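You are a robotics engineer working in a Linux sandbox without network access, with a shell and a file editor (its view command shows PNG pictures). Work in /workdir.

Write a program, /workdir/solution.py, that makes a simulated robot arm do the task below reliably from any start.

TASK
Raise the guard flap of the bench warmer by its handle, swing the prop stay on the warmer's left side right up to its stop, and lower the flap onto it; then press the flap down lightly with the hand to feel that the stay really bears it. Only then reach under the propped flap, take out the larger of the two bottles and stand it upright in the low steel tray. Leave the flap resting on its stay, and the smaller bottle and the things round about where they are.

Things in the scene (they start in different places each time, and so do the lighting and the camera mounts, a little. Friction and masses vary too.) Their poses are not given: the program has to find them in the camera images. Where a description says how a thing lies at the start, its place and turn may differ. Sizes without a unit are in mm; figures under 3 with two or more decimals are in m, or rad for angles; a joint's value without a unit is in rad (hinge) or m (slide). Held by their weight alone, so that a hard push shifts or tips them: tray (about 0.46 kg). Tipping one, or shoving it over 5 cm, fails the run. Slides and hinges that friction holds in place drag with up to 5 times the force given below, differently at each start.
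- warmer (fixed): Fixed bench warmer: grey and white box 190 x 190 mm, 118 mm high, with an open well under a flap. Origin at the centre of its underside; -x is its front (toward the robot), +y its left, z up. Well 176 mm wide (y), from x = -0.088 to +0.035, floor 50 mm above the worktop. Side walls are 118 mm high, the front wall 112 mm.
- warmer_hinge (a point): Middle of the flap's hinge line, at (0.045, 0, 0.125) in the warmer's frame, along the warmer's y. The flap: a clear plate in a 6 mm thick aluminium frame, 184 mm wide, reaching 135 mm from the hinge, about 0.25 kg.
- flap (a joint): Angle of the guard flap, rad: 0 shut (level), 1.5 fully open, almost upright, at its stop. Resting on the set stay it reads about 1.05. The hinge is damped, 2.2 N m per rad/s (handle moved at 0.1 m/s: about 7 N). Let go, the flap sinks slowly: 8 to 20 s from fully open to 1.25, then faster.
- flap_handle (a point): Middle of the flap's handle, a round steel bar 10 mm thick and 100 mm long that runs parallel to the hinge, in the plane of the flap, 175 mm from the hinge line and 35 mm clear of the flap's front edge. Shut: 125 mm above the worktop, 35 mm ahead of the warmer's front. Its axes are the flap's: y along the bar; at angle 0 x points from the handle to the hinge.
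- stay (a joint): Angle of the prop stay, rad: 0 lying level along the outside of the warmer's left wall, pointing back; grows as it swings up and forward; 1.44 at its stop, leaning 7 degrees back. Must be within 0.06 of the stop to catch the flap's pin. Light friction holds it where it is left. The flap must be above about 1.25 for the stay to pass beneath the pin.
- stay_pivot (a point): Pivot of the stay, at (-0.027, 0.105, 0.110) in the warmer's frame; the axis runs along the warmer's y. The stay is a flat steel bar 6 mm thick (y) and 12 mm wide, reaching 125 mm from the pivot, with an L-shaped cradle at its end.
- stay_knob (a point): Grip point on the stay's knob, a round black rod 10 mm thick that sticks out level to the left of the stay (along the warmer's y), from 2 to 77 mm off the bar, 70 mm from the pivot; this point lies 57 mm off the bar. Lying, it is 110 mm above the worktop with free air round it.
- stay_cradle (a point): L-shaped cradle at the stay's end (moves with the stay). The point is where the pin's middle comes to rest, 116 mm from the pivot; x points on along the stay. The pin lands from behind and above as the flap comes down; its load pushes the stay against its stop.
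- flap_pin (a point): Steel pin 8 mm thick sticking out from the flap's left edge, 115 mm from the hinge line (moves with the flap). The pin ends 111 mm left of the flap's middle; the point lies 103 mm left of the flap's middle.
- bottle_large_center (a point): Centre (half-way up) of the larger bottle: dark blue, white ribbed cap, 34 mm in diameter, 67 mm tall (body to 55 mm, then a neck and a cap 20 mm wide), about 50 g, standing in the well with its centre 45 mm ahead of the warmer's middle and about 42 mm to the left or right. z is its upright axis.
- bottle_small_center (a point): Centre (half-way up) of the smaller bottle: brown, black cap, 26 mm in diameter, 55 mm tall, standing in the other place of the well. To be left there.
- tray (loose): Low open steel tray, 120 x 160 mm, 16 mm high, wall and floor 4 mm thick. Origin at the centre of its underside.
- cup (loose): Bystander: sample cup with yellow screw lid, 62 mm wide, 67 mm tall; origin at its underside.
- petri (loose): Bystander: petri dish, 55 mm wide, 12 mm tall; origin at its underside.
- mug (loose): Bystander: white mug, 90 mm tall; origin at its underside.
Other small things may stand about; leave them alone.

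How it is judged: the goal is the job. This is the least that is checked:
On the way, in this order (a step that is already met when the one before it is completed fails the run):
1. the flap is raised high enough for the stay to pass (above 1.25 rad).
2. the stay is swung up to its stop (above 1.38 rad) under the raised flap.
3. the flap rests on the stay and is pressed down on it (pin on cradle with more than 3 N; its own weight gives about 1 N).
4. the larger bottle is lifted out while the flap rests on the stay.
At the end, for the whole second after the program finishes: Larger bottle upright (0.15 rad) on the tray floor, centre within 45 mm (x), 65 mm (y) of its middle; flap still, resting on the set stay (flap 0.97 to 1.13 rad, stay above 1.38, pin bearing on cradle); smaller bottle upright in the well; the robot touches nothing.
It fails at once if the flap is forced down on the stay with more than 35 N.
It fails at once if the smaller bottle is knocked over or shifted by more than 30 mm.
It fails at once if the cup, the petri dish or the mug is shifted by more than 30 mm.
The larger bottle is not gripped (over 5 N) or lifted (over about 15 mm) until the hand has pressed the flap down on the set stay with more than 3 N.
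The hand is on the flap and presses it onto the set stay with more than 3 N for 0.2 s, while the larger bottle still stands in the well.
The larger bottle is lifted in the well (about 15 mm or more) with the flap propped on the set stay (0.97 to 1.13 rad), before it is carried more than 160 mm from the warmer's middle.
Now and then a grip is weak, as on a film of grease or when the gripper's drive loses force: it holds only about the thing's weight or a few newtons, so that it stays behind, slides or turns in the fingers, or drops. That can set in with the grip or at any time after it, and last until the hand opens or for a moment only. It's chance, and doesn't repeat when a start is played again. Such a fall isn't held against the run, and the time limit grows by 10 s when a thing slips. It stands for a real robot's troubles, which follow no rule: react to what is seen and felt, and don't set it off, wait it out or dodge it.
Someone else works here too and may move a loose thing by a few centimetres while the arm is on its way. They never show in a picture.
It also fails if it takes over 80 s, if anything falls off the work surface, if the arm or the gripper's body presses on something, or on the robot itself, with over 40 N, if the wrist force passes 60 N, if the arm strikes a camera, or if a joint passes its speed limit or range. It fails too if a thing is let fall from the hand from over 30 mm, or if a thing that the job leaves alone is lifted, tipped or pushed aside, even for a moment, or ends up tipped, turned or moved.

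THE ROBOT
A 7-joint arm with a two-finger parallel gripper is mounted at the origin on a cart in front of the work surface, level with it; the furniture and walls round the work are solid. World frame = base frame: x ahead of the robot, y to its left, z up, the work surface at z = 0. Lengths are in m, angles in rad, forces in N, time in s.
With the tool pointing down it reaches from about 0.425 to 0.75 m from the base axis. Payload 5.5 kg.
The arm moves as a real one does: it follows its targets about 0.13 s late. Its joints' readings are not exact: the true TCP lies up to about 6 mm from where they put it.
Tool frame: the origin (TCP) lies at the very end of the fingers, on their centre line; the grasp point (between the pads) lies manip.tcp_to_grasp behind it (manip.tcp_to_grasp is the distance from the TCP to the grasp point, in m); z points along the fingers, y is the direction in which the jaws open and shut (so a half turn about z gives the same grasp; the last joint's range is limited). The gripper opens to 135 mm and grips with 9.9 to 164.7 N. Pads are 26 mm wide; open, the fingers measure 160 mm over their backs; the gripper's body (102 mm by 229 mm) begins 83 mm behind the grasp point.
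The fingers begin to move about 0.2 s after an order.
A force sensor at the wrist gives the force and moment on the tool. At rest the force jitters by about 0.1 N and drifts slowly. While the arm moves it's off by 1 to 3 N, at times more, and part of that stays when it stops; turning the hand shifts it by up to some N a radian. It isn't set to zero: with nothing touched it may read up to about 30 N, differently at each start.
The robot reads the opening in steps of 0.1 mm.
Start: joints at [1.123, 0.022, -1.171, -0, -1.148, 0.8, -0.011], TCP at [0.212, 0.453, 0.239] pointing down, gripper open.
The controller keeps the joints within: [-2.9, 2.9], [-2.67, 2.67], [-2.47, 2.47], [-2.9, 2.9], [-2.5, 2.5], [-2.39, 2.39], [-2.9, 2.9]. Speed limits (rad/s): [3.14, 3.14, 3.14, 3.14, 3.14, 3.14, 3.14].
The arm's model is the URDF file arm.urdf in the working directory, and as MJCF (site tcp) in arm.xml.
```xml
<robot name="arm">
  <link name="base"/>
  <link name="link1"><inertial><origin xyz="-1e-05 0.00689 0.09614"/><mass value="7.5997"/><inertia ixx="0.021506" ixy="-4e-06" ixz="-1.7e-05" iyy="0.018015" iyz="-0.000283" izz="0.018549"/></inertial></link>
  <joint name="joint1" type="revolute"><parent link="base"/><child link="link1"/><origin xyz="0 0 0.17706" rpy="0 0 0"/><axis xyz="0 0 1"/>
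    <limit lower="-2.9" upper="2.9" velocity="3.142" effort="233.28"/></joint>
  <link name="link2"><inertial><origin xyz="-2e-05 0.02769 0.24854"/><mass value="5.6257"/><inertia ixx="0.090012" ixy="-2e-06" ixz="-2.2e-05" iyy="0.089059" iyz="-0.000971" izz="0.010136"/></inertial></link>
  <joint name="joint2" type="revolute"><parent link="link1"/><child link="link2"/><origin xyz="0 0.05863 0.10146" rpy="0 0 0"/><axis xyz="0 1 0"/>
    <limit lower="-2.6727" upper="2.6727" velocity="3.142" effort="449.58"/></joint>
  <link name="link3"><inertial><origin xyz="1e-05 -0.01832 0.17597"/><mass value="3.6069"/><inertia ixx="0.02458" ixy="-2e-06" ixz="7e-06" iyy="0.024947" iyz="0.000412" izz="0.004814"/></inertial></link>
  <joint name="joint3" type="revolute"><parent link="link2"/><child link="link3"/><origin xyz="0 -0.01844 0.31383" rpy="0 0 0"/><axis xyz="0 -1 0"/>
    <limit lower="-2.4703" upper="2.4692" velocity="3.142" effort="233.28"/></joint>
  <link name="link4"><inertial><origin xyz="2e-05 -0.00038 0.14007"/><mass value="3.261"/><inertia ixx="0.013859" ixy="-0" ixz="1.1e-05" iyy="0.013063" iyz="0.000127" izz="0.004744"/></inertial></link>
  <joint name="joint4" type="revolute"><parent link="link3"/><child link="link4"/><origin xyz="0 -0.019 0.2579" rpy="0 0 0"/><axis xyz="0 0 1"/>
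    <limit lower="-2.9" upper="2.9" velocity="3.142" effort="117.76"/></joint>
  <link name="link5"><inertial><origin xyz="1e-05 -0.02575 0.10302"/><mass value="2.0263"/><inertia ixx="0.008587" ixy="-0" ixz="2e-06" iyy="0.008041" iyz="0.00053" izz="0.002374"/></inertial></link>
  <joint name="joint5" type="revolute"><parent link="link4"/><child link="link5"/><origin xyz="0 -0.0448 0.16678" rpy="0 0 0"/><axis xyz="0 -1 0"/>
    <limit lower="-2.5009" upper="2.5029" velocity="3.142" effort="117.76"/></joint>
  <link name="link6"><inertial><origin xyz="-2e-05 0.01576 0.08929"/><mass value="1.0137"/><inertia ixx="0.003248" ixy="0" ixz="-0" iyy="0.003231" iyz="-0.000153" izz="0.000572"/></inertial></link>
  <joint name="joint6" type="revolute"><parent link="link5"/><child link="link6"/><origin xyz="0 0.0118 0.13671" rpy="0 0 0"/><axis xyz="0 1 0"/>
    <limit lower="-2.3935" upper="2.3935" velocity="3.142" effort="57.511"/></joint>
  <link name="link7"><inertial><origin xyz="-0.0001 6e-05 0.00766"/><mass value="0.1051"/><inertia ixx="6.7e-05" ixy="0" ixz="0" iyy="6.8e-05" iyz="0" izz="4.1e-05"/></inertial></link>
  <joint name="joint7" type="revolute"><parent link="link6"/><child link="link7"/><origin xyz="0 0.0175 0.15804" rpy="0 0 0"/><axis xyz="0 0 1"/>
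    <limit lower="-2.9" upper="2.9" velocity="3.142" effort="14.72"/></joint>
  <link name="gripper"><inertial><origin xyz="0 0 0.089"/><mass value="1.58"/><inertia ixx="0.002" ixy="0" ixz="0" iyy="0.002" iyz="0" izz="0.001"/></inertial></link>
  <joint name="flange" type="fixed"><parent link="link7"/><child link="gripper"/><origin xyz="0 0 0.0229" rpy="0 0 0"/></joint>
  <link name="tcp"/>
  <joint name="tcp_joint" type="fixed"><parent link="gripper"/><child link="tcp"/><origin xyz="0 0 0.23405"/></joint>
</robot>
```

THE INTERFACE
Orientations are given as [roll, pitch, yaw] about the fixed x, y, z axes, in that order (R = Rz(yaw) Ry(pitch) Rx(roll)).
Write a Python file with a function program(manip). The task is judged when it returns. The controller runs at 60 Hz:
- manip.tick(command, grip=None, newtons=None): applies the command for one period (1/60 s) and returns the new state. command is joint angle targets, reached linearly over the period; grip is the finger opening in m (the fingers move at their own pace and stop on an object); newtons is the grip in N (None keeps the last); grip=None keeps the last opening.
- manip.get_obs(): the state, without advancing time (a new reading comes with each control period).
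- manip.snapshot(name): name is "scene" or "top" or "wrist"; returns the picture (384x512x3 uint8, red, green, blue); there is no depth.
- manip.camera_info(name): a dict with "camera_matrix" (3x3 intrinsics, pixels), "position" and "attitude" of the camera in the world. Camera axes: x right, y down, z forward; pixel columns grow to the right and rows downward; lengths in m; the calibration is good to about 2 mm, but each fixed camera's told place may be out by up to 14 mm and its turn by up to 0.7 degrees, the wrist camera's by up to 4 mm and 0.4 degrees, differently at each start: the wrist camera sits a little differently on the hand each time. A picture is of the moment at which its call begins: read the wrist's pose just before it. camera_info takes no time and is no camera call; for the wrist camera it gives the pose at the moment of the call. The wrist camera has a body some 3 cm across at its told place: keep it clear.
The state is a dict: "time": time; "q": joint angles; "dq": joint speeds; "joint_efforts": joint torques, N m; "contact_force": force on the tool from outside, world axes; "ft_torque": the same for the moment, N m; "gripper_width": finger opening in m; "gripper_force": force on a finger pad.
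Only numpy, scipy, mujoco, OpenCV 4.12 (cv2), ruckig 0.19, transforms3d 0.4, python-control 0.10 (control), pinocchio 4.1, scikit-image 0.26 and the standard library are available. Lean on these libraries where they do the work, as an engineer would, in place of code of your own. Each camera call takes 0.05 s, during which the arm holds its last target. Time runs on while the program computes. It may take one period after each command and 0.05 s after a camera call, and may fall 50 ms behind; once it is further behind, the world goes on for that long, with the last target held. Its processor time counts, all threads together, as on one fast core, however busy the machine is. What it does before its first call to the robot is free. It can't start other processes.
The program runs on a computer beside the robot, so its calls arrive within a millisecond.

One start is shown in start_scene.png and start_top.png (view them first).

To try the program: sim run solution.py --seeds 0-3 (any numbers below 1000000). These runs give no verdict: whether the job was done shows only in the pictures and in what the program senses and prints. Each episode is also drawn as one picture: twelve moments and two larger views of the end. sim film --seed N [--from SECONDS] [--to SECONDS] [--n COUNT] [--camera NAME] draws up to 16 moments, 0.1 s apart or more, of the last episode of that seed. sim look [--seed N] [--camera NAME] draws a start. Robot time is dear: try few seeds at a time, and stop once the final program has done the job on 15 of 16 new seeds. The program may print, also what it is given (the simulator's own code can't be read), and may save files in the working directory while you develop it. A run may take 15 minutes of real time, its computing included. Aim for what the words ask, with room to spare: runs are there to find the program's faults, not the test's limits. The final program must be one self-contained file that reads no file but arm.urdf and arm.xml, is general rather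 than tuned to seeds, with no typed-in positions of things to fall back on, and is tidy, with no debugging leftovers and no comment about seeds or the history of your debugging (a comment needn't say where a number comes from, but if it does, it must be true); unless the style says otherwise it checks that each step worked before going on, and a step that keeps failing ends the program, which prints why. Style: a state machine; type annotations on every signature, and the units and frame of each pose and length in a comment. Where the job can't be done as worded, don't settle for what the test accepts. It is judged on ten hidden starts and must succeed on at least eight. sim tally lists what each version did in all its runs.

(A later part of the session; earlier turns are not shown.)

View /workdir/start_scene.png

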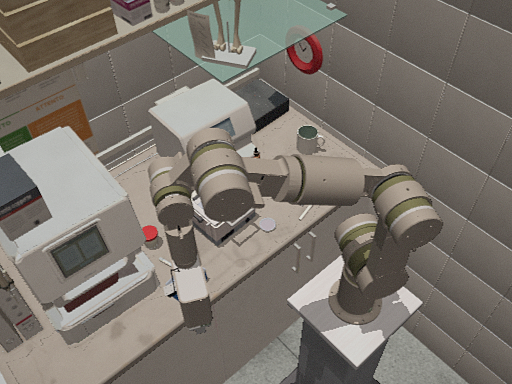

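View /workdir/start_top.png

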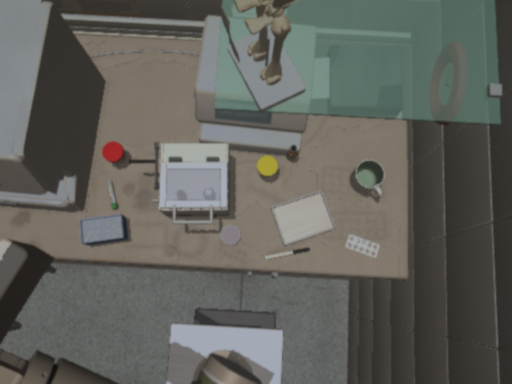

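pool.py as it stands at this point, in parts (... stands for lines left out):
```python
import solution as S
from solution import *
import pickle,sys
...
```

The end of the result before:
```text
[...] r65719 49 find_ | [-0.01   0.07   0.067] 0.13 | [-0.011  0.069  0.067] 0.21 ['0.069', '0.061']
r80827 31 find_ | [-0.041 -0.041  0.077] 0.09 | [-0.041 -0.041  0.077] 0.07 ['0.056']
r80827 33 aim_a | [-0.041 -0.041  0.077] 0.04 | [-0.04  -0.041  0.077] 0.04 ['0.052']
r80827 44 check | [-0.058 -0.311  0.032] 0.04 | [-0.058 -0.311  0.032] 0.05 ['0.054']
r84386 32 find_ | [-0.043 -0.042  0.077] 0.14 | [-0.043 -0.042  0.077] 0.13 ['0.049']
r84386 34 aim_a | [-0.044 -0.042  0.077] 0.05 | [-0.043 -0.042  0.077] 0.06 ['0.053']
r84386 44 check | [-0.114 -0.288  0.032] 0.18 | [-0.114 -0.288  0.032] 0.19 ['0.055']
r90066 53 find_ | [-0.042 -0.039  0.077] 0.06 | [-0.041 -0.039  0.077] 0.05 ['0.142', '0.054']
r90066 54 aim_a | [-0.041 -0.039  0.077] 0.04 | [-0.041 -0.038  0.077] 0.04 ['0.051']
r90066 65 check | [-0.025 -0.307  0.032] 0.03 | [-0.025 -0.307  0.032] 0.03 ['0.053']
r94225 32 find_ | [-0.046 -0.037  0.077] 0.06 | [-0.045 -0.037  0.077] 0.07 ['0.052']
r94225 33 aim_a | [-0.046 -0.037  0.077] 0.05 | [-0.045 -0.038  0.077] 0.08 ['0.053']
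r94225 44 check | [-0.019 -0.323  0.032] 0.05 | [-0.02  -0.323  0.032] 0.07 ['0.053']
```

```bash
cd /workdir && python - <<'E'
def edit(fn,pairs):
    s=open(fn).read()
    for a,b in pairs:
        assert s.count(a)==1,(s.count(a),a)
        s=s.replace(a,b)
    open(fn,'w').write(s)
edit('s_bot.py',[("WORST_MISFIT = 0.6","WORST_MISFIT = 0.5"),
('''        """The smaller bottle stands at `small_y` (m, warmer frame); the jaws are `opening` m apart."""
        def box''','''        # The smaller bottle stands at `small_y` (m, warmer frame); the jaws are `opening` m apart.
        def box'''),
('''        flap = warmer @ pose(FLAP.pivot, rotation((0, FLAP_PROPPED, 0)))
''','''        flap = warmer @ pose(FLAP.pivot, rotation((0, FLAP_PROPPED, 0)))  # world pose
'''),
("box(warmer, (-0.095, -0.095, 0), (0.095, 0.095, WELL_FLOOR)),","box(warmer, (-0.095, -0.095, 0), (0.095, 0.095, WELL_FLOOR)),  # well's floor"),
("(WELL_FRONT, 0.095, WELL_RIM)),","(WELL_FRONT, 0.095, WELL_RIM)),  # front wall"),
("(WELL_BACK, -0.095, 0), (0.095, 0.095, 0.118)),","(WELL_BACK, -0.095, 0), (0.095, 0.095, 0.118)),  # housing"),
("small_y + 0.014, 0.105)),","small_y + 0.014, 0.105)),  # bottle"),
("(0, 0.111, 0.004)),","(0, 0.111, 0.004)),  # plate and pin"),
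('''        for side in (-1, 1):
            x, y = side * TRAY_HALF''','''        for side in (-1, 1):  # a finger, a side wall of the well and two walls of the tray
            x, y = side * TRAY_HALF'''),
('''        def at(height: float) -> Array:
            return view.camera''','''        def at(height: float) -> Array:
            """World point (m) on the ray at `height` m."""
            return view.camera'''),
('''            wall = [(x, y, WELL_RIM + 0.002) for x, y in
''','''            wall = [(x, y, WELL_RIM + 0.002) for x, y in  # m, warmer frame
'''),
('''        self.corner = view.pixels(around) - half
''','''        self.corner = view.pixels(around) - half  # pixels
'''),
])
edit('s_vis.py',[
('''    hidden = [(x, y, 0.12) for''','''    # The warmer, with its handle and knob, is left out (m, warmer frame).
    hidden = [(x, y, 0.12) for'''),
('''    """Outline of the fingers as the wrist camera sees them (tool frame)."""''','''    """Outline of the fingers, `width` m apart, as the wrist camera sees them (m, tool frame)."""'''),
('''two ends (warmer frame)."""
    rods = []
    for side in (-1, 1):
        rods += [Rod(FLAP.point(angle, FLAP.radius, side * 0.004), FLAP.point(angle, FLAP.radius, side * 0.04), BAR / 2),
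                 Rod(FLAP.point(angle, 0.145, side * 0.05), FLAP.point(angle, 0.167, side * 0.05), BAR / 2),
                 Rod(FLAP.point(angle, FLAP.radius, side * 0.055, -0.002), FLAP.point(angle, FLAP.radius, side * 0.055, 0.002))]
''','''two ends (m, warmer frame)."""
    def on_bar(y: float, above: float = 0.0) -> Array:
        return FLAP.point(angle, FLAP.radius, y, above)

    rods = []
    for side in (-1, 1):
        rods += [Rod(on_bar(side * 0.004), on_bar(side * 0.04), BAR / 2),
                 Rod(FLAP.point(angle, 0.145, side * 0.05), FLAP.point(angle, 0.167, side * 0.05), BAR / 2),
                 Rod(on_bar(side * 0.055, -0.002), on_bar(side * 0.055, 0.002))]
'''),
("its window (warmer frame)","its window (m, warmer frame)"),("free end (warmer frame)","free end (m, warmer frame)"),("barrels (warmer frame)","barrels (m, warmer frame)"),
('''    def look(self, name: str = "wrist") -> View:
''','''    def look(self, name: str = "wrist") -> View:
        """Take a picture."""
'''),
('''                corners = [(x, side * (width / 2 + y), z) for x in (-0.016, 0.016)
''','''                corners = [(x, side * (width / 2 + y), z) for x in (-0.016, 0.016)  # m, tool frame
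'''),
('''        def outlines(x: Array) -> list[tuple[Edges, View, Array, Array]]:
''','''        def outlines(x: Array) -> list[tuple[Edges, View, Array, Array]]:
            """Each outline in each view, with its pixels and image normals, for the unknowns x."""
'''),
('''        def misses(x: Array) -> Array:
''','''        def misses(x: Array) -> Array:
            """Distances (pixels) of the outlines from the image edges matched to them."""
'''),
('''    It lies within `reach` (m, world x and y) of `centre`. Returns its world (x, y, yaw)
    and the share of the outline that is backed by edges.
''','''    It lies within `reach` of `centre` (both m, world x and y); the grid has cells of `cell` m.
    Returns its world (x, y, yaw) and the share of the outline that is backed by edges.
'''),
])
edit('s_job.py',[
('''    def tick(self) -> None:
        lever = self.lever
''','''    def tick(self) -> None:
        """One control period with the hand sent to `aim` on the arc."""
        lever = self.lever
'''),
('''    def check(self) -> None:
''','''    def check(self) -> None:
        """Fail the step if the bar has left the grip or will not move."""
'''),
('''    def close(self) -> None:
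''','''    def close(self) -> None:
        """Close the fingers on the bar."""
'''),
('''    def release(self) -> None:
''','''    def release(self) -> None:
        """Open the fingers until they are off the bar."""
'''),
('''seconds: float) -> None:
        """Press the lever down with `newtons` N and check that it bears them without sinking."""''','''seconds: float) -> float:
        """Press the lever down with `newtons` N and check that it does not sink. Returns the N felt."""'''),
('''            raise StepFailed("the flap gives way when pressed")
''','''            raise StepFailed("the flap gives way when pressed")
        return float(np.median(forces))
'''),
("            hold.press_down(5.5, 0.8)\n","            felt = hold.press_down(5.5, 0.8)\n"),
('''        self.arm.move(advanced(self.arm.target, -0.05))
''','''        self.report(f"the stay bears the flap at {self.flap:.2f} rad, with {felt:.1f} N on the handle")
        self.arm.move(advanced(self.arm.target, -0.05))
'''),
('''        return State.SET_STAY

    def set_stay''','''        self.report(f"the flap is up against its stop, at {self.flap:.2f} rad")
        return State.SET_STAY

    def set_stay'''),
('''        self.stay_set = True
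''','''        self.stay_set = True
        self.report("the stay is up against its stop")
'''),
('''        state, visits = State.SURVEY, Counter()
''','''        state, visits = State.SURVEY, Counter()
'''),
('''                print(f"Giving up: {state.name} has been tried {self.ATTEMPTS} times.")
''','''                self.report(f"giving up, as {state.name} has been tried {self.ATTEMPTS} times")
'''),
('''print(f"{self.now:.1f} s: {state.name} failed: {failure}.")''','''self.report(f"{state.name} failed: {failure}")'''),
('''        print(f"{self.now:.1f} s: the flap is propped and the bottle stands in the tray.")

    @property
    def now(self) -> float:
''','''        x, y, _ = apply(np.linalg.inv(flat_pose(*self.bench.tray)), self.bottle[:3, 3]) * 1000
        self.report(f"done; the bottle stands in the tray, ({x:.0f}, {y:.0f}) mm from its middle")

    def report(self, news: str) -> None:
        print(f"{self.now:.1f} s: {news}.")

    @property
    def now(self) -> float:
        """Time, s."""
'''),
('''        if best is None:
            print(f"{self.now:.1f} s: there is no room for the hand round the bottle.")
        return best
''','''        if best is None:
            raise StepFailed("there is no room for the hand round the bottle")
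        return best
'''),
('''    def plan_pick(self) -> Pick | None:
        """The first pick with room to spare, or else the roomiest; None if the hand cannot get in."""
        best, widest = None, 0.0
''','''    def plan_pick(self) -> Pick:
        """The first pick with room to spare, or else the roomiest."""
        best, widest = None, 0.0  # m
'''),
('''    def aim_at_bottle(self) -> Pick | None:
        """Bring the hand before the bottle and look again; None if it cannot be taken there."""
        for _ in range(3):
            pick = self.plan_pick()
            if pick is None:
                break
            near = np.abs(pick.approach[-1] - self.arm.target).max() < 0.04
            view = self.look_from(*(pick.approach[-1:] if near else pick.approach))
''','''    def aim_at_bottle(self) -> Pick:
        """Bring the hand before the bottle and look again, until plan and picture agree."""
        for _ in range(3):
            approach = self.plan_pick().approach
            near = np.abs(approach[-1] - self.arm.target).max() < 0.04
            view = self.look_from(*(approach[-1:] if near else approach))
'''),
('''                return self.plan_pick()
        return None
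''','''                return self.plan_pick()
        raise StepFailed("the bottle is not where it was seen")
'''),
('''        pick = self.aim_at_bottle()
        if pick is None:
            return State.FIND_BOTTLE
        self.pick = pick
''','''        pick = self.pick = self.aim_at_bottle()
'''),
('''print(f"{self.now:.1f} s: the bottle was lost on the way.")''','''self.report("the bottle was lost on the way")'''),
('''            self.put_back()
            raise
''','''            self.put_back()
            raise
        self.report("the bottle is lifted")
'''),
('''            raise StepFailed("the bottle is not seen standing in the tray")
''','''            raise StepFailed("the bottle is not seen standing in the tray")
        self.bottle = bottle
'''),
('''    def let_go_of_handle(self, hold: Hold) -> None:
''','''    def let_go_of_handle(self, hold: Hold) -> None:
        """Open the fingers, and note where and when the flap was left."""
'''),
('''    def watch_grip(self) -> None:
''','''    def watch_grip(self) -> None:
        """Fail the step as soon as the grip on the bottle weakens."""
'''),
('''        def slipped(x: Array) -> Array:
''','''        def slipped(x: Array) -> Array:
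            """World pose of the bottle slid (m, tool x and z) and turned (rad) between the pads."""
'''),
('''        def beside_handle(y: float, attitude: Array) -> Array:
            x, _, z = advanced(FLAP.grasp(self.flap), -self.STANDOFF)[:3, 3]
            return self.warmer @ pose((x, y, z), attitude)

''',''),
('''            route.append(beside_handle(STAY.pivot[1] + STAY.grip_y, STAY.attitude))
''','''            x, _, z = advanced(FLAP.grasp(self.flap), -self.STANDOFF)[:3, 3]  # m, warmer frame
            route.append(self.warmer @ pose((x, STAY.pivot[1] + STAY.grip_y, z), STAY.attitude))
'''),
('''        views = [self.look_from(rough @''','''        # Three tool poses (warmer frame): over the flap, toward the knob and before the handle.
        views = [self.look_from(rough @'''),
("        rough = flat_pose(*guess)\n","        rough = flat_pose(*guess)  # world pose of the warmer\n"),
('''        x, y, _ = self.bench.in_warmer_frame(middle_of(self.bottle))
        near =''','''        x, y, _ = self.bench.in_warmer_frame(middle_of(self.bottle))  # m
        near ='''),
("raised = shifted(grasp, (0, 0, (WELL_RIM + 0.015 if y > -0.14 else 0.07) - underside(self.bottle)))",
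 "height = WELL_RIM + 0.015 if y > self.PAST_WARMER else 0.07  # m, world, of its underside\n        raised = shifted(grasp, (0, 0, height - underside(self.bottle)))"),
("else 0.055), -0.12)\n","else 0.055), -0.12)  # m, warmer x\n"),
('''        if y > -0.14:
            corner = shifted(route[-1], self.warmer[:3, 1] * (-0.14 - y))''','''        if y > self.PAST_WARMER:
            corner = shifted(route[-1], self.warmer[:3, 1] * (self.PAST_WARMER - y))'''),
("min(y, -0.26), 0.16))\n","min(y, -0.26), 0.16))  # m, world\n"),
('''    STEEPEST = ''','''    PAST_WARMER = -0.14  # m, warmer y beyond which the bottle is clear of the warmer's right side
    STEEPEST = '''),
('''        x, y, _ = self.bench.tray
        axis = self.held[:3, 2]
        lean = float(np.arctan2(-axis[0], -axis[2]))
        ahead = bearing((x, y))
''','''        x, y, _ = self.bench.tray  # m, world
        axis = self.held[:3, 2]
        lean = float(np.arctan2(-axis[0], -axis[2]))  # rad, the hand's tilt that has it upright
        ahead = bearing((x, y))
        # Options: the hand's yaw and tilt (rad, world).
'''),
('''def program(manip: Any) -> None:
''','''def program(manip: Any) -> None:
    """Do the job."""
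'''),
])
edit('s_head.py',[
('''    def wait(self, seconds: float) -> None:
''','''    def wait(self, seconds: float) -> None:
        """Hold still."""
'''),
('''                path.append(self.kinematics.solve(pose(position, rotation(fraction * way) @ start[:3, :3]), path[-1]))
''','''                attitude = rotation(fraction * way) @ start[:3, :3]
                path.append(self.kinematics.solve(pose(position, attitude), path[-1]))
'''),
("A pose is a 4x4 matrix.\n","""A pose is a 4x4 matrix.

The parts, in order: geometry, the things' sizes, the arm, vision, the levers (flap and
stay), and the state machine that does the job.
"""),
])
E
sh mk.sh; python -c "import solution"; awk 'length>118{print FILENAME":"FNR": "length}' solution.py; grep -n "print(\|DBG\|seed" solution.py; python -m pyflakes solution.py 2>&1 | head; python - <<'E'
import ast,re
src=open('/workdir/solution.py').read(); t=ast.parse(src)
for n in ast.walk(t):
    if isinstance(n,ast.FunctionDef):
        if n.returns is None or any(a.annotation is None and a.arg!='self' for a in n.args.args+([n.args.vararg] if n.args.vararg else [])): print('unannotated',n.name)
names=set(re.findall(r'^\s*(?:def|class) (\w+)',src,re.M))|set(re.findall(r'\b[A-Z][A-Z_]{2,}\b',src))|{'Counter','replace','pairwise','product','auto'}
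print([n for n in names if len(re.findall(r'\b'+n+r'\b',src))<2])
E
sed -n '/^class Job/,$p' solution.py
```

```text
1026:        print(f"{self.now:.1f} s: {news}.")
['CC_STAT_AREA', '__post_init__', 'TM_CCORR', 'WARP_INVERSE_MAP', 'INTER_LINEAR', 'program', 'RGB']
class Job:
    """The state machine. Each state does one step, checks it and names the next state."""

    ATTEMPTS = 6  # most times that one state is tried
    STANDOFF = 0.065  # m, back along the fingers from a grasp
    BOTTLE_TILT = 0.63  # rad, the hand's lean that clears both the flap and the front wall
    BOTTLE_NEWTONS = 25.0  # N
    LONGEST_SLIP = 0.028  # m that the bottle can slide down and still hang in the fingers
    PAST_WARMER = -0.14  # m, warmer y beyond which the bottle is clear of the warmer's right side
    STEEPEST = 0.97  # rad, most that the hand can lean while it stands the bottle down
    # Tool poses (warmer frame) that look into the well, and over the bench to the warmer's right.
    WELL_VIEW = pose((-0.120, 0, 0.245), jaws_across(0.3))
    BENCH_VIEW = pose((-0.140, -0.190, 0.240), jaws_across(0.25))

    bench: Bench  # set by the survey
    bottle: Array  # world pose of the larger bottle as last seen
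    pick: Pick  # how the bottle was last taken
    held: Array  # pose of the bottle in the tool frame while it is held

    def __init__(self, manip: Any, kinematics: Kinematics) -> None:
        self.arm = Arm(manip, kinematics)
        self.eyes = Eyes(self.arm)
        self.top = self.eyes.look("top")  # taken before the arm comes into it
        self.flap = self.stay = 0.0  # rad, as last known
        self.flap_time = 0.0  # s, when the flap was last let go; 0 while it is still shut
        self.stay_set = False
        self.small_y: float | None = None  # m, warmer frame, known once the well has been seen

    def run(self) -> None:
        # Each state's step, and the state that follows if that step fails.
        table = {State.SURVEY: (self.survey, State.SURVEY),
                 State.RAISE_FLAP: (self.raise_flap, State.RAISE_FLAP),
                 State.SET_STAY: (self.set_stay, State.RAISE_FLAP),
                 State.LOWER_AND_PRESS: (self.lower_and_press, State.LOWER_AND_PRESS),
                 State.FIND_BOTTLE: (self.find_bottle, State.FIND_BOTTLE),
                 State.PICK_BOTTLE: (self.pick_bottle, State.FIND_BOTTLE),
                 State.PLACE_BOTTLE: (self.place_bottle, State.PLACE_BOTTLE),
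                 State.CHECK_RESULT: (self.check_result, State.FIND_BOTTLE)}
        state, visits = State.SURVEY, Counter()
        while state is not State.DONE:
            visits[state] += 1
            if visits[state] > self.ATTEMPTS:
                self.report(f"giving up, as {state.name} has been tried {self.ATTEMPTS} times")
                return
            step, fallback = table[state]
            try:
                state = step()
            except StepFailed as failure:
                self.report(f"{state.name} failed: {failure}")
                state = fallback
        x, y, _ = apply(np.linalg.inv(flat_pose(*self.bench.tray)), self.bottle[:3, 3]) * 1000
        self.report(f"done; the bottle stands in the tray, ({x:.0f}, {y:.0f}) mm from its middle")

    def report(self, news: str) -> None:
        print(f"{self.now:.1f} s: {news}.")

    @property
    def now(self) -> float:
        """Time, s."""
        return float(self.arm.state["time"])

    @property
    def warmer(self) -> Array:
        """World pose of the warmer."""
        return self.bench.warmer

    def look_from(self, *goals: Array, speed: float = 0.3) -> View:
        """Move through world poses, come to rest and take a wrist picture."""
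        if goals:
            self.arm.move(*goals, speed=speed)
        self.arm.settle()
        return self.eyes.look()

    def survey(self) -> State:
        """Find the warmer and the tray from above, then measure the warmer from close by."""
        guess, score = find_plan(self.top, WARMER_PLAN, 0.122, REACH_MIDDLE, REACH_HALF,
                                 np.arange(-0.8, 0.81, 0.04), 0.003)
        if score < 0.35:
            self.top = self.eyes.look("top")
            raise StepFailed("the warmer is not in the top picture")
        rough = flat_pose(*guess)  # world pose of the warmer
        tray, score = search_for_tray(self.top, rough)
        if score < 0.58:  # from so far, steel on a grey worktop may hardly show
            closer = search_for_tray(self.look_from(rough @ self.BENCH_VIEW), rough)
            tray, score = max((tray, score), closer, key=lambda found: found[1])
        if score < 0.48:
            raise StepFailed("the tray is not to be seen")

        # Three tool poses (warmer frame): over the flap, toward the knob and before the handle.
        views = [self.look_from(rough @ pose((-0.010, 0.035, 0.240), jaws_across(0.2)))]
        self.arm.fingers(0.1)
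        views.append(self.look_from(rough @ pose((-0.030, 0.110, 0.230), jaws_along(0.4))))
        views.append(self.look_from(rough @ pose((-0.130, 0.040, 0.200), FLAP.attitude)))
        guess, _ = find_plan(views[0], WARMER_PLAN, 0.124, guess, (0.04, 0.04),
                             guess[2] + np.arange(-0.1, 0.11, 0.02))
        stay, _ = find_angle(views[1], flat_pose(*guess), knob_rods, np.arange(0, 0.7, 0.03), 0.2)
        warmer, self.stay, support = self.eyes.calibrate(views, guess, stay)
        if support < 0.45:
            raise StepFailed("the wrist pictures do not agree on the warmer's place")
        self.bench = Bench(warmer, tray)
        self.arm.fingers(0.034)
        return State.RAISE_FLAP

    def route_to(self, lever: Lever, angle: float) -> list[Array]:
        """World poses that lead round the flap to where the hand goes straight onto a bar."""
        route = [advanced(self.arm.target, -0.045)]
        at_stay = self.bench.in_warmer_frame(self.arm.target[:3, 3])[1] > STAY.pivot[1]
        if at_stay != (lever is STAY):
            x, _, z = advanced(FLAP.grasp(self.flap), -self.STANDOFF)[:3, 3]  # m, warmer frame
            route.append(self.warmer @ pose((x, STAY.pivot[1] + STAY.grip_y, z), STAY.attitude))
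        return route + [self.warmer @ advanced(lever.grasp(angle), -self.STANDOFF)]

    def locate_handle(self) -> float:
        """Go before the sinking flap's handle, look at it and foresee its angle (rad) on arrival."""
        lowest = FLAP_PROPPED if self.stay_set else 0.0
        expected = max(sunk(self.flap, SINK_RATE, self.now + 1.5 - self.flap_time), lowest)
        self.arm.fingers(0.06)
        view = self.look_from(*self.route_to(FLAP, expected))
        angles = np.arange(max(expected - 0.5, 0), min(expected + 0.4, FLAP.stop), 0.008)
        seen, score = find_angle(view, self.warmer, handle_rods, angles, expected)
        if score < 0.3:
            raise StepFailed("the flap's handle is not in the picture")
        return max(sunk(seen, SINK_RATE, 1.3), min(seen, lowest))

    def take_handle(self) -> Hold:
        """Put the open fingers round the flap's handle."""
        angle = self.locate_handle() if self.flap_time else 0.0
        grasp = self.warmer @ FLAP.grasp(angle)
        self.arm.fingers(0.06 if angle > 0.35 else 0.034)  # when low, the plate's edge is near
        self.arm.move(advanced(grasp, -0.045), grasp, speed=0.12, overlap=0.6)
        self.arm.settle()
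        return Hold(self.arm, self.warmer, FLAP, angle)

    def let_go_of_handle(self, hold: Hold) -> None:
        """Open the fingers, and note where and when the flap was left."""
        hold.release()
        if hold.caught:
            self.flap, self.flap_time = float(np.clip(hold.angle, 0, FLAP.stop)), self.now

    def raise_flap(self) -> State:
        """Lift the flap by its handle until its stop is felt."""
        hold = self.take_handle()
        try:
            hold.close()
            hold.turn_to(max(hold.aim, FLAP.stop - 0.02), 0.07, 28.0)
            hold.turn_until_blocked(FLAP.stop + 0.09, 0.010, 5.0)
        finally:
            self.let_go_of_handle(hold)
        if self.flap < FLAP.stop - 0.07:
            raise StepFailed(f"the flap stopped at {self.flap:.2f} rad")
        self.report(f"the flap is up against its stop, at {self.flap:.2f} rad")
        return State.SET_STAY

    def set_stay(self) -> State:
        """Swing the stay up by its knob until its stop is felt."""
        self.arm.fingers(0.032)
        view = self.look_from(*self.route_to(STAY, self.stay))
        seen, score = find_angle(view, self.warmer, knob_rods, np.arange(0, STAY.stop + 0.01, 0.02), self.stay)
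        if score < 0.3:
            raise StepFailed("the stay's knob is not in the picture")
        if abs(seen - self.stay) > 0.12:
            self.stay = seen
            self.arm.move(self.warmer @ advanced(STAY.grasp(seen), -self.STANDOFF))
        self.stay = (self.stay + seen) / 2
        self.arm.move(self.warmer @ STAY.grasp(self.stay), speed=0.15)
        self.arm.settle()
        hold = Hold(self.arm, self.warmer, STAY, self.stay)
        try:
            hold.close()
            hold.turn_to(max(hold.aim, STAY.stop - 0.02), 0.07, 22.0)
            hold.turn_until_blocked(STAY.stop + 0.3, 0.009, max(hold.drag, 4.0) + 5.0)
        finally:
            hold.release()
            self.stay = float(np.clip(hold.angle, 0, STAY.stop))
        if self.stay < STAY.stop - 0.13:
            raise StepFailed(f"the stay stopped at {self.stay:.2f} rad")
        self.stay_set = True
        self.report("the stay is up against its stop")
        return State.LOWER_AND_PRESS

    def lower_and_press(self) -> State:
        """Lower the flap by its handle onto the stay, and press to feel that the stay bears it."""
        if not self.stay_set:
            return State.RAISE_FLAP
        hold = self.take_handle()
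        try:
            hold.close()
            if hold.aim > FLAP_PROPPED + 0.05:
                hold.turn_to(FLAP_PROPPED + 0.045, 0.04, 11.0)
            hold.turn_until_blocked(FLAP_PROPPED - 0.08, 0.004, 4.5)
            felt = hold.press_down(5.5, 0.8)
            if abs(hold.angle - FLAP_PROPPED) > 0.05:
                raise StepFailed(f"the flap rests at {hold.angle:.2f} rad, not in the stay's cradle")
        except StepFailed:
            # With a sound grip on the handle, the fault is the stay's.
            self.stay_set = abs(self.arm.width - BAR) > 0.004
            raise
        finally:
            self.let_go_of_handle(hold)
        self.report(f"the stay bears the flap at {self.flap:.2f} rad, with {felt:.1f} N on the handle")
        self.arm.move(advanced(self.arm.target, -0.05))
        return State.FIND_BOTTLE

    def find_bottle(self) -> State:
        """Look for the larger bottle: first in the well and, once it has been handled, round about."""
        self.arm.fingers(BOTTLE_OPENING)
        if self.small_y is None:
            routes = [[shifted(self.WELL_VIEW, (-0.005, 0, 0.055)), self.WELL_VIEW]]
        elif self.bench.in_well(middle_of(self.bottle)):
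            routes = [[self.WELL_VIEW], [self.BENCH_VIEW]]
        else:
            routes = [[self.BENCH_VIEW], [self.WELL_VIEW]]
        for route in routes:
            view = self.look_from(*(self.warmer @ goal for goal in route))
            bottle = self.bench.find_bottle(view, may_lie=self.small_y is not None)
            if bottle is None:
                continue
            self.bottle = bottle
            if self.small_y is None:
                self.small_y = -0.042 * np.sign(self.bench.in_warmer_frame(middle_of(bottle))[1])
            if not self.bench.in_well(middle_of(bottle)):
                self.track_tray(view)
            return State.DONE if self.bench.stands_in_tray(bottle) else State.PICK_BOTTLE
        raise StepFailed("the larger bottle is not to be seen")

    def track_tray(self, view: View) -> None:
        """Update the tray's place, which may have changed by some cm, if the view shows it clearly."""
        last = self.bench.tray
        tray, score = find_plan(view, TRAY_PLAN, TRAY_RIM, last, (0.08, 0.08), last[2] + np.arange(-0.5, 0.51, 0.05))
        if score > 0.48:
            self.bench.tray = tray

    def grasps(self) -> list[Array]:
        """Reachable world poses of the tool that hold the bottle, the best first."""
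        middle = middle_of(self.bottle)
        ahead = bearing(self.warmer[:, 0] if self.bench.in_well(middle) else middle)
        # Options: the hand's yaw and tilt (rad), the spot on the bottle's axis (m from its
        # base) and how far the finger tips go past that spot (m).
        if is_upright(self.bottle):
            options = list(product(ahead + np.array([0, 0.2, -0.2, 0.5, -0.5, 1.0, -1.0]),
                                   self.BOTTLE_TILT + np.array([0, -0.08, 0.08, -0.16, 0.16, -0.35]),
                                   [0.043], [0.0115]))
        else:
            # Leaning toward its base lets the hand stand the bottle up in one go.
            base = bearing(-self.bottle[:, 2])
            spots = [0.036, 0.045, 0.020, 0.010], [0.005, 0.001, -0.002]
            options = [*product([base], [0.72, 0.62, 0.0, 0.25, 0.45], *spots),
                       *product([base + np.pi], [0.0, 0.25, 0.45, 0.6], *spots)]
        grasps = [advanced(pose(apply(self.bottle, (0, 0, spot)), rotation((0, 0, yaw)) @ jaws_across(tilt)), depth)
                  for yaw, tilt, spot, depth in options
                  if abs(wrapped(yaw - ahead)) < (1.05 if tilt > 0.3 else 2.4)]
        return [grasp for grasp in grasps if within_reach(grasp)]

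    def pick_with(self, grasp: Array, opening: float) -> Pick:
        """The way to a grasp (world pose) and away from it with the bottle."""
        x, y, _ = self.bench.in_warmer_frame(middle_of(self.bottle))  # m
        near = advanced(grasp, -self.STANDOFF)
        height = WELL_RIM + 0.015 if y > self.PAST_WARMER else 0.07  # m, world, of its underside
        raised = shifted(grasp, (0, 0, height - underside(self.bottle)))
        if not self.bench.in_well(middle_of(self.bottle)):
            return Pick([shifted(near, (0, 0, 0.17 - near[2, 3])), near], grasp, [raised], opening)
        above = advanced(grasp, (0.17 - grasp[2, 3]) / grasp[2, 2])
        # It rises close behind the front wall, away from the flap, and then crosses the wall.
        stops = (WELL_FRONT + (0.03 if is_upright(self.bottle) else 0.055), -0.12)  # m, warmer x
        lift = [shifted(raised, self.warmer[:3, 0] * min(stop - x, 0)) for stop in stops]
        return Pick([above, near], grasp, lift, opening)

    def plan_pick(self) -> Pick:
        """The first pick with room to spare, or else the roomiest."""
        best, widest = None, 0.0  # m
        for opening in (BOTTLE_OPENING, TIGHT_OPENING):
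            clearance = Clearance(self.bench, self.small_y, opening)
            for grasp in self.grasps():
                if clearance.at(grasp) <= widest:
                    continue
                pick = self.pick_with(grasp, opening)
                gap = clearance.along([*pick.approach, grasp, *pick.lift])
                if gap > 0.0035:
                    return pick
                if gap > widest + 0.0005:
                    best, widest = pick, gap
        if best is None:
            raise StepFailed("there is no room for the hand round the bottle")
        return best

    def aim_at_bottle(self) -> Pick:
        """Bring the hand before the bottle and look again, until plan and picture agree."""
        for _ in range(3):
            approach = self.plan_pick().approach
            near = np.abs(approach[-1] - self.arm.target).max() < 0.04
            view = self.look_from(*(approach[-1:] if near else approach))
            before = self.bottle
            bottle, misfit = self.bench.patch(view, middle_of(before)).fit_resting(before)
            if misfit > WORST_MISFIT:
                break
            self.bottle = bottle
            if np.linalg.norm((bottle - before)[:3, 3]) < 0.007:
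                return self.plan_pick()
        raise StepFailed("the bottle is not where it was seen")

    def grip_is_sound(self) -> bool:
        """Whether the fingers are on the bottle's body and press as ordered."""
        return (abs(self.arm.width - 2 * BOTTLE_RADIUS) < 0.004
                and self.arm.state["gripper_force"] > 0.5 * self.BOTTLE_NEWTONS)

    def hand_is_empty(self) -> bool:
        """Whether the fingers' opening fits no part of the bottle."""
        return not 0.012 < self.arm.width < 0.040

    def watch_grip(self) -> None:
        """Fail the step as soon as the grip on the bottle weakens."""
        if not self.grip_is_sound():
            raise StepFailed(f"the grip on the bottle gave way (opening {self.arm.width * 1000:.0f} mm)")

    def measure_slip(self, view: View) -> float:
        """Update where the bottle sits in the hand. Returns how far (m) it moved; inf if unseen."""
        tool, before = self.arm.tool, self.held
        patch = self.bench.patch(view, middle_of(tool @ before))

        def slipped(x: Array) -> Array:
            """World pose of the bottle slid (m, tool x and z) and turned (rad) between the pads."""
            return tool @ pose((x[0], 0, x[1]), rotation((0, x[2], 0))) @ before

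        bottle, misfit = patch.fit(slipped, (0.006, 0.006, 0.1))
        if misfit > WORST_MISFIT:
            return np.inf
        if patch.misfit(tool @ before) - misfit < 0.12:
            return 0.0
        self.held = np.linalg.inv(tool) @ bottle
        return float(np.linalg.norm((self.held - before)[:3, 3]))

    def set_down(self, goal: Array, doubt: float) -> None:
        """Lower the held bottle to the tool's world pose `goal`, feeling for the floor.

        The bottle may hang up to `doubt` m lower than is known.
        """
        start = min(doubt, (self.arm.target - goal)[2, 3])
        self.arm.move(shifted(goal, (0, 0, start)), speed=0.12)
        self.arm.settle()
        self.arm.tare()
        for height in np.arange(start, -0.012, -0.009 * TICK):
            self.arm.tick(shifted(goal, (0, 0, height)))
            if self.arm.force[2] > 2.5 or self.hand_is_empty():
                break

    def let_go_of_bottle(self, opening: float) -> None:
        """Open the fingers to `opening` m and draw them back."""
        self.arm.fingers(opening)
        self.arm.wait(0.45)
        self.arm.move(advanced(self.arm.target, -0.075), speed=0.2)

    def put_back(self) -> None:
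        """Set the bottle down where it was taken, if the hand has lifted it, and let go."""
        try:
            self.arm.wait(0.3)  # if the bottle has fallen, the fingers close meanwhile
            if (self.arm.tool - self.pick.grasp)[2, 3] > 0.004 and not self.hand_is_empty():
                self.set_down(self.pick.grasp, self.LONGEST_SLIP)
        finally:
            self.let_go_of_bottle(self.pick.opening)

    def pick_bottle(self) -> State:
        """Grip the bottle, see that it follows a short lift, and lift it clear."""
        pick = self.pick = self.aim_at_bottle()
        self.arm.fingers(pick.opening)
        try:
            self.arm.move(advanced(pick.grasp, -0.05), pick.grasp, speed=0.08, overlap=0.6)
            self.arm.settle()
            self.held = np.linalg.inv(self.arm.tool) @ self.bottle
            self.held[1, 3] = 0  # the jaws centre it
            self.arm.fingers(0.0, self.BOTTLE_NEWTONS)
            self.arm.wait(0.5)
            self.watch_grip()
            for goal in (shifted(pick.grasp, (0, 0, 0.014)), pick.lift[0]):
                self.arm.move(goal, speed=0.12, watch=self.watch_grip)
                if self.measure_slip(self.look_from()) > 0.008:
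                    raise StepFailed("the bottle slipped in the fingers")
        except StepFailed:
            self.put_back()
            raise
        self.report("the bottle is lifted")
        return State.PLACE_BOTTLE

    def tray_pose(self) -> Array:
        """World pose of the tool that puts the held bottle in the tray's middle.

        The bottle stands if the hand's lean allows. If not it lies, base away from the
        robot, so that it can be taken again with a better grip.
        """
        x, y, _ = self.bench.tray  # m, world
        axis = self.held[:3, 2]
        lean = float(np.arctan2(-axis[0], -axis[2]))  # rad, the hand's tilt that has it upright
        ahead = bearing((x, y))
        # Options: the hand's yaw and tilt (rad, world).
        if 0 <= lean < self.STEEPEST:
            options = [(ahead + turn, lean) for turn in np.arange(0, 1.0, 0.1)]
        elif -self.STEEPEST < lean < 0:
            options = [(ahead + np.pi + turn, lean) for turn in np.arange(0.4, 1.0, 0.1)]
        elif lean < 0:
            options = [(ahead, lean + np.pi / 2)]
        else:
            options = [(ahead + turn, lean - np.pi / 2) for turn in (2.5, 2.35, 2.2)]
        for yaw, tilt in options:
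            goal = pose(attitude=rotation((0, 0, yaw)) @ jaws_across(tilt))
            bottle = goal @ self.held
            goal[:3, 3] = (x, y, TRAY_FLOOR) - np.r_[middle_of(bottle)[:2], underside(bottle)]
            if within_reach(goal):
                break
        return goal

    def route_to_tray(self) -> list[Array]:
        """World poses that take the lifted bottle round the warmer to just above the tray."""
        route = [self.arm.target]
        if self.bench.in_well(middle_of(route[0] @ self.held)):
            route.append(self.pick.lift[-1])
        goal = self.tray_pose()
        _, y, _ = self.bench.in_warmer_frame(middle_of(route[-1] @ self.held))
        if y > self.PAST_WARMER:
            corner = shifted(route[-1], self.warmer[:3, 1] * (self.PAST_WARMER - y))
            facing = wrapped(bearing(corner[:, 3]) - yaw_of(corner))
            corner[:3, :3] = rotation((0, 0, np.clip(facing, -0.3, 0.3))) @ corner[:3, :3]
            route.append(corner)
        if np.linalg.norm(turn_between(route[-1], goal)) > 0.9:
            # The hand's body needs room to swing round.
            x, y, _ = self.bench.in_warmer_frame(goal[:3, 3])
            spot = apply(self.warmer, (x, min(y, -0.26), 0.16))  # m, world
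            route += [pose(spot, route[-1][:3, :3]), pose(spot, goal[:3, :3])]
        return [*route[1:], shifted(goal, (0, 0, 0.045))]

    def place_bottle(self) -> State:
        """Carry the bottle round the warmer, find the tray again and set the bottle down in it."""
        view = self.look_from(*self.route_to_tray(), speed=0.25)
        if self.hand_is_empty():
            self.report("the bottle was lost on the way")
            self.bottle = self.arm.tool @ self.held
            return State.FIND_BOTTLE
        firm = self.measure_slip(view) < 0.004 and self.grip_is_sound()
        self.track_tray(view)
        goal = self.tray_pose()
        if np.linalg.norm((goal - self.arm.target)[:2, 3]) > 0.012:
            self.arm.move(shifted(goal, (0, 0, 0.035)))
        self.set_down(goal, 0.008 if firm else 0.018)
        self.bottle = self.arm.tool @ self.held
        self.let_go_of_bottle(0.07)
        return State.CHECK_RESULT if is_upright(self.bottle) else State.FIND_BOTTLE

    def check_result(self) -> State:
        """See that the bottle stands on the tray's floor."""
        view = self.look_from()
        self.track_tray(view)
        bottle = self.bench.find_bottle(view, may_lie=True)
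        if bottle is None or not self.bench.stands_in_tray(bottle):
            raise StepFailed("the bottle is not seen standing in the tray")
        self.bottle = bottle
        return State.DONE


def program(manip: Any) -> None:
    """Do the job."""
    cv2.setNumThreads(1)
    Job(manip, Kinematics()).run()
```

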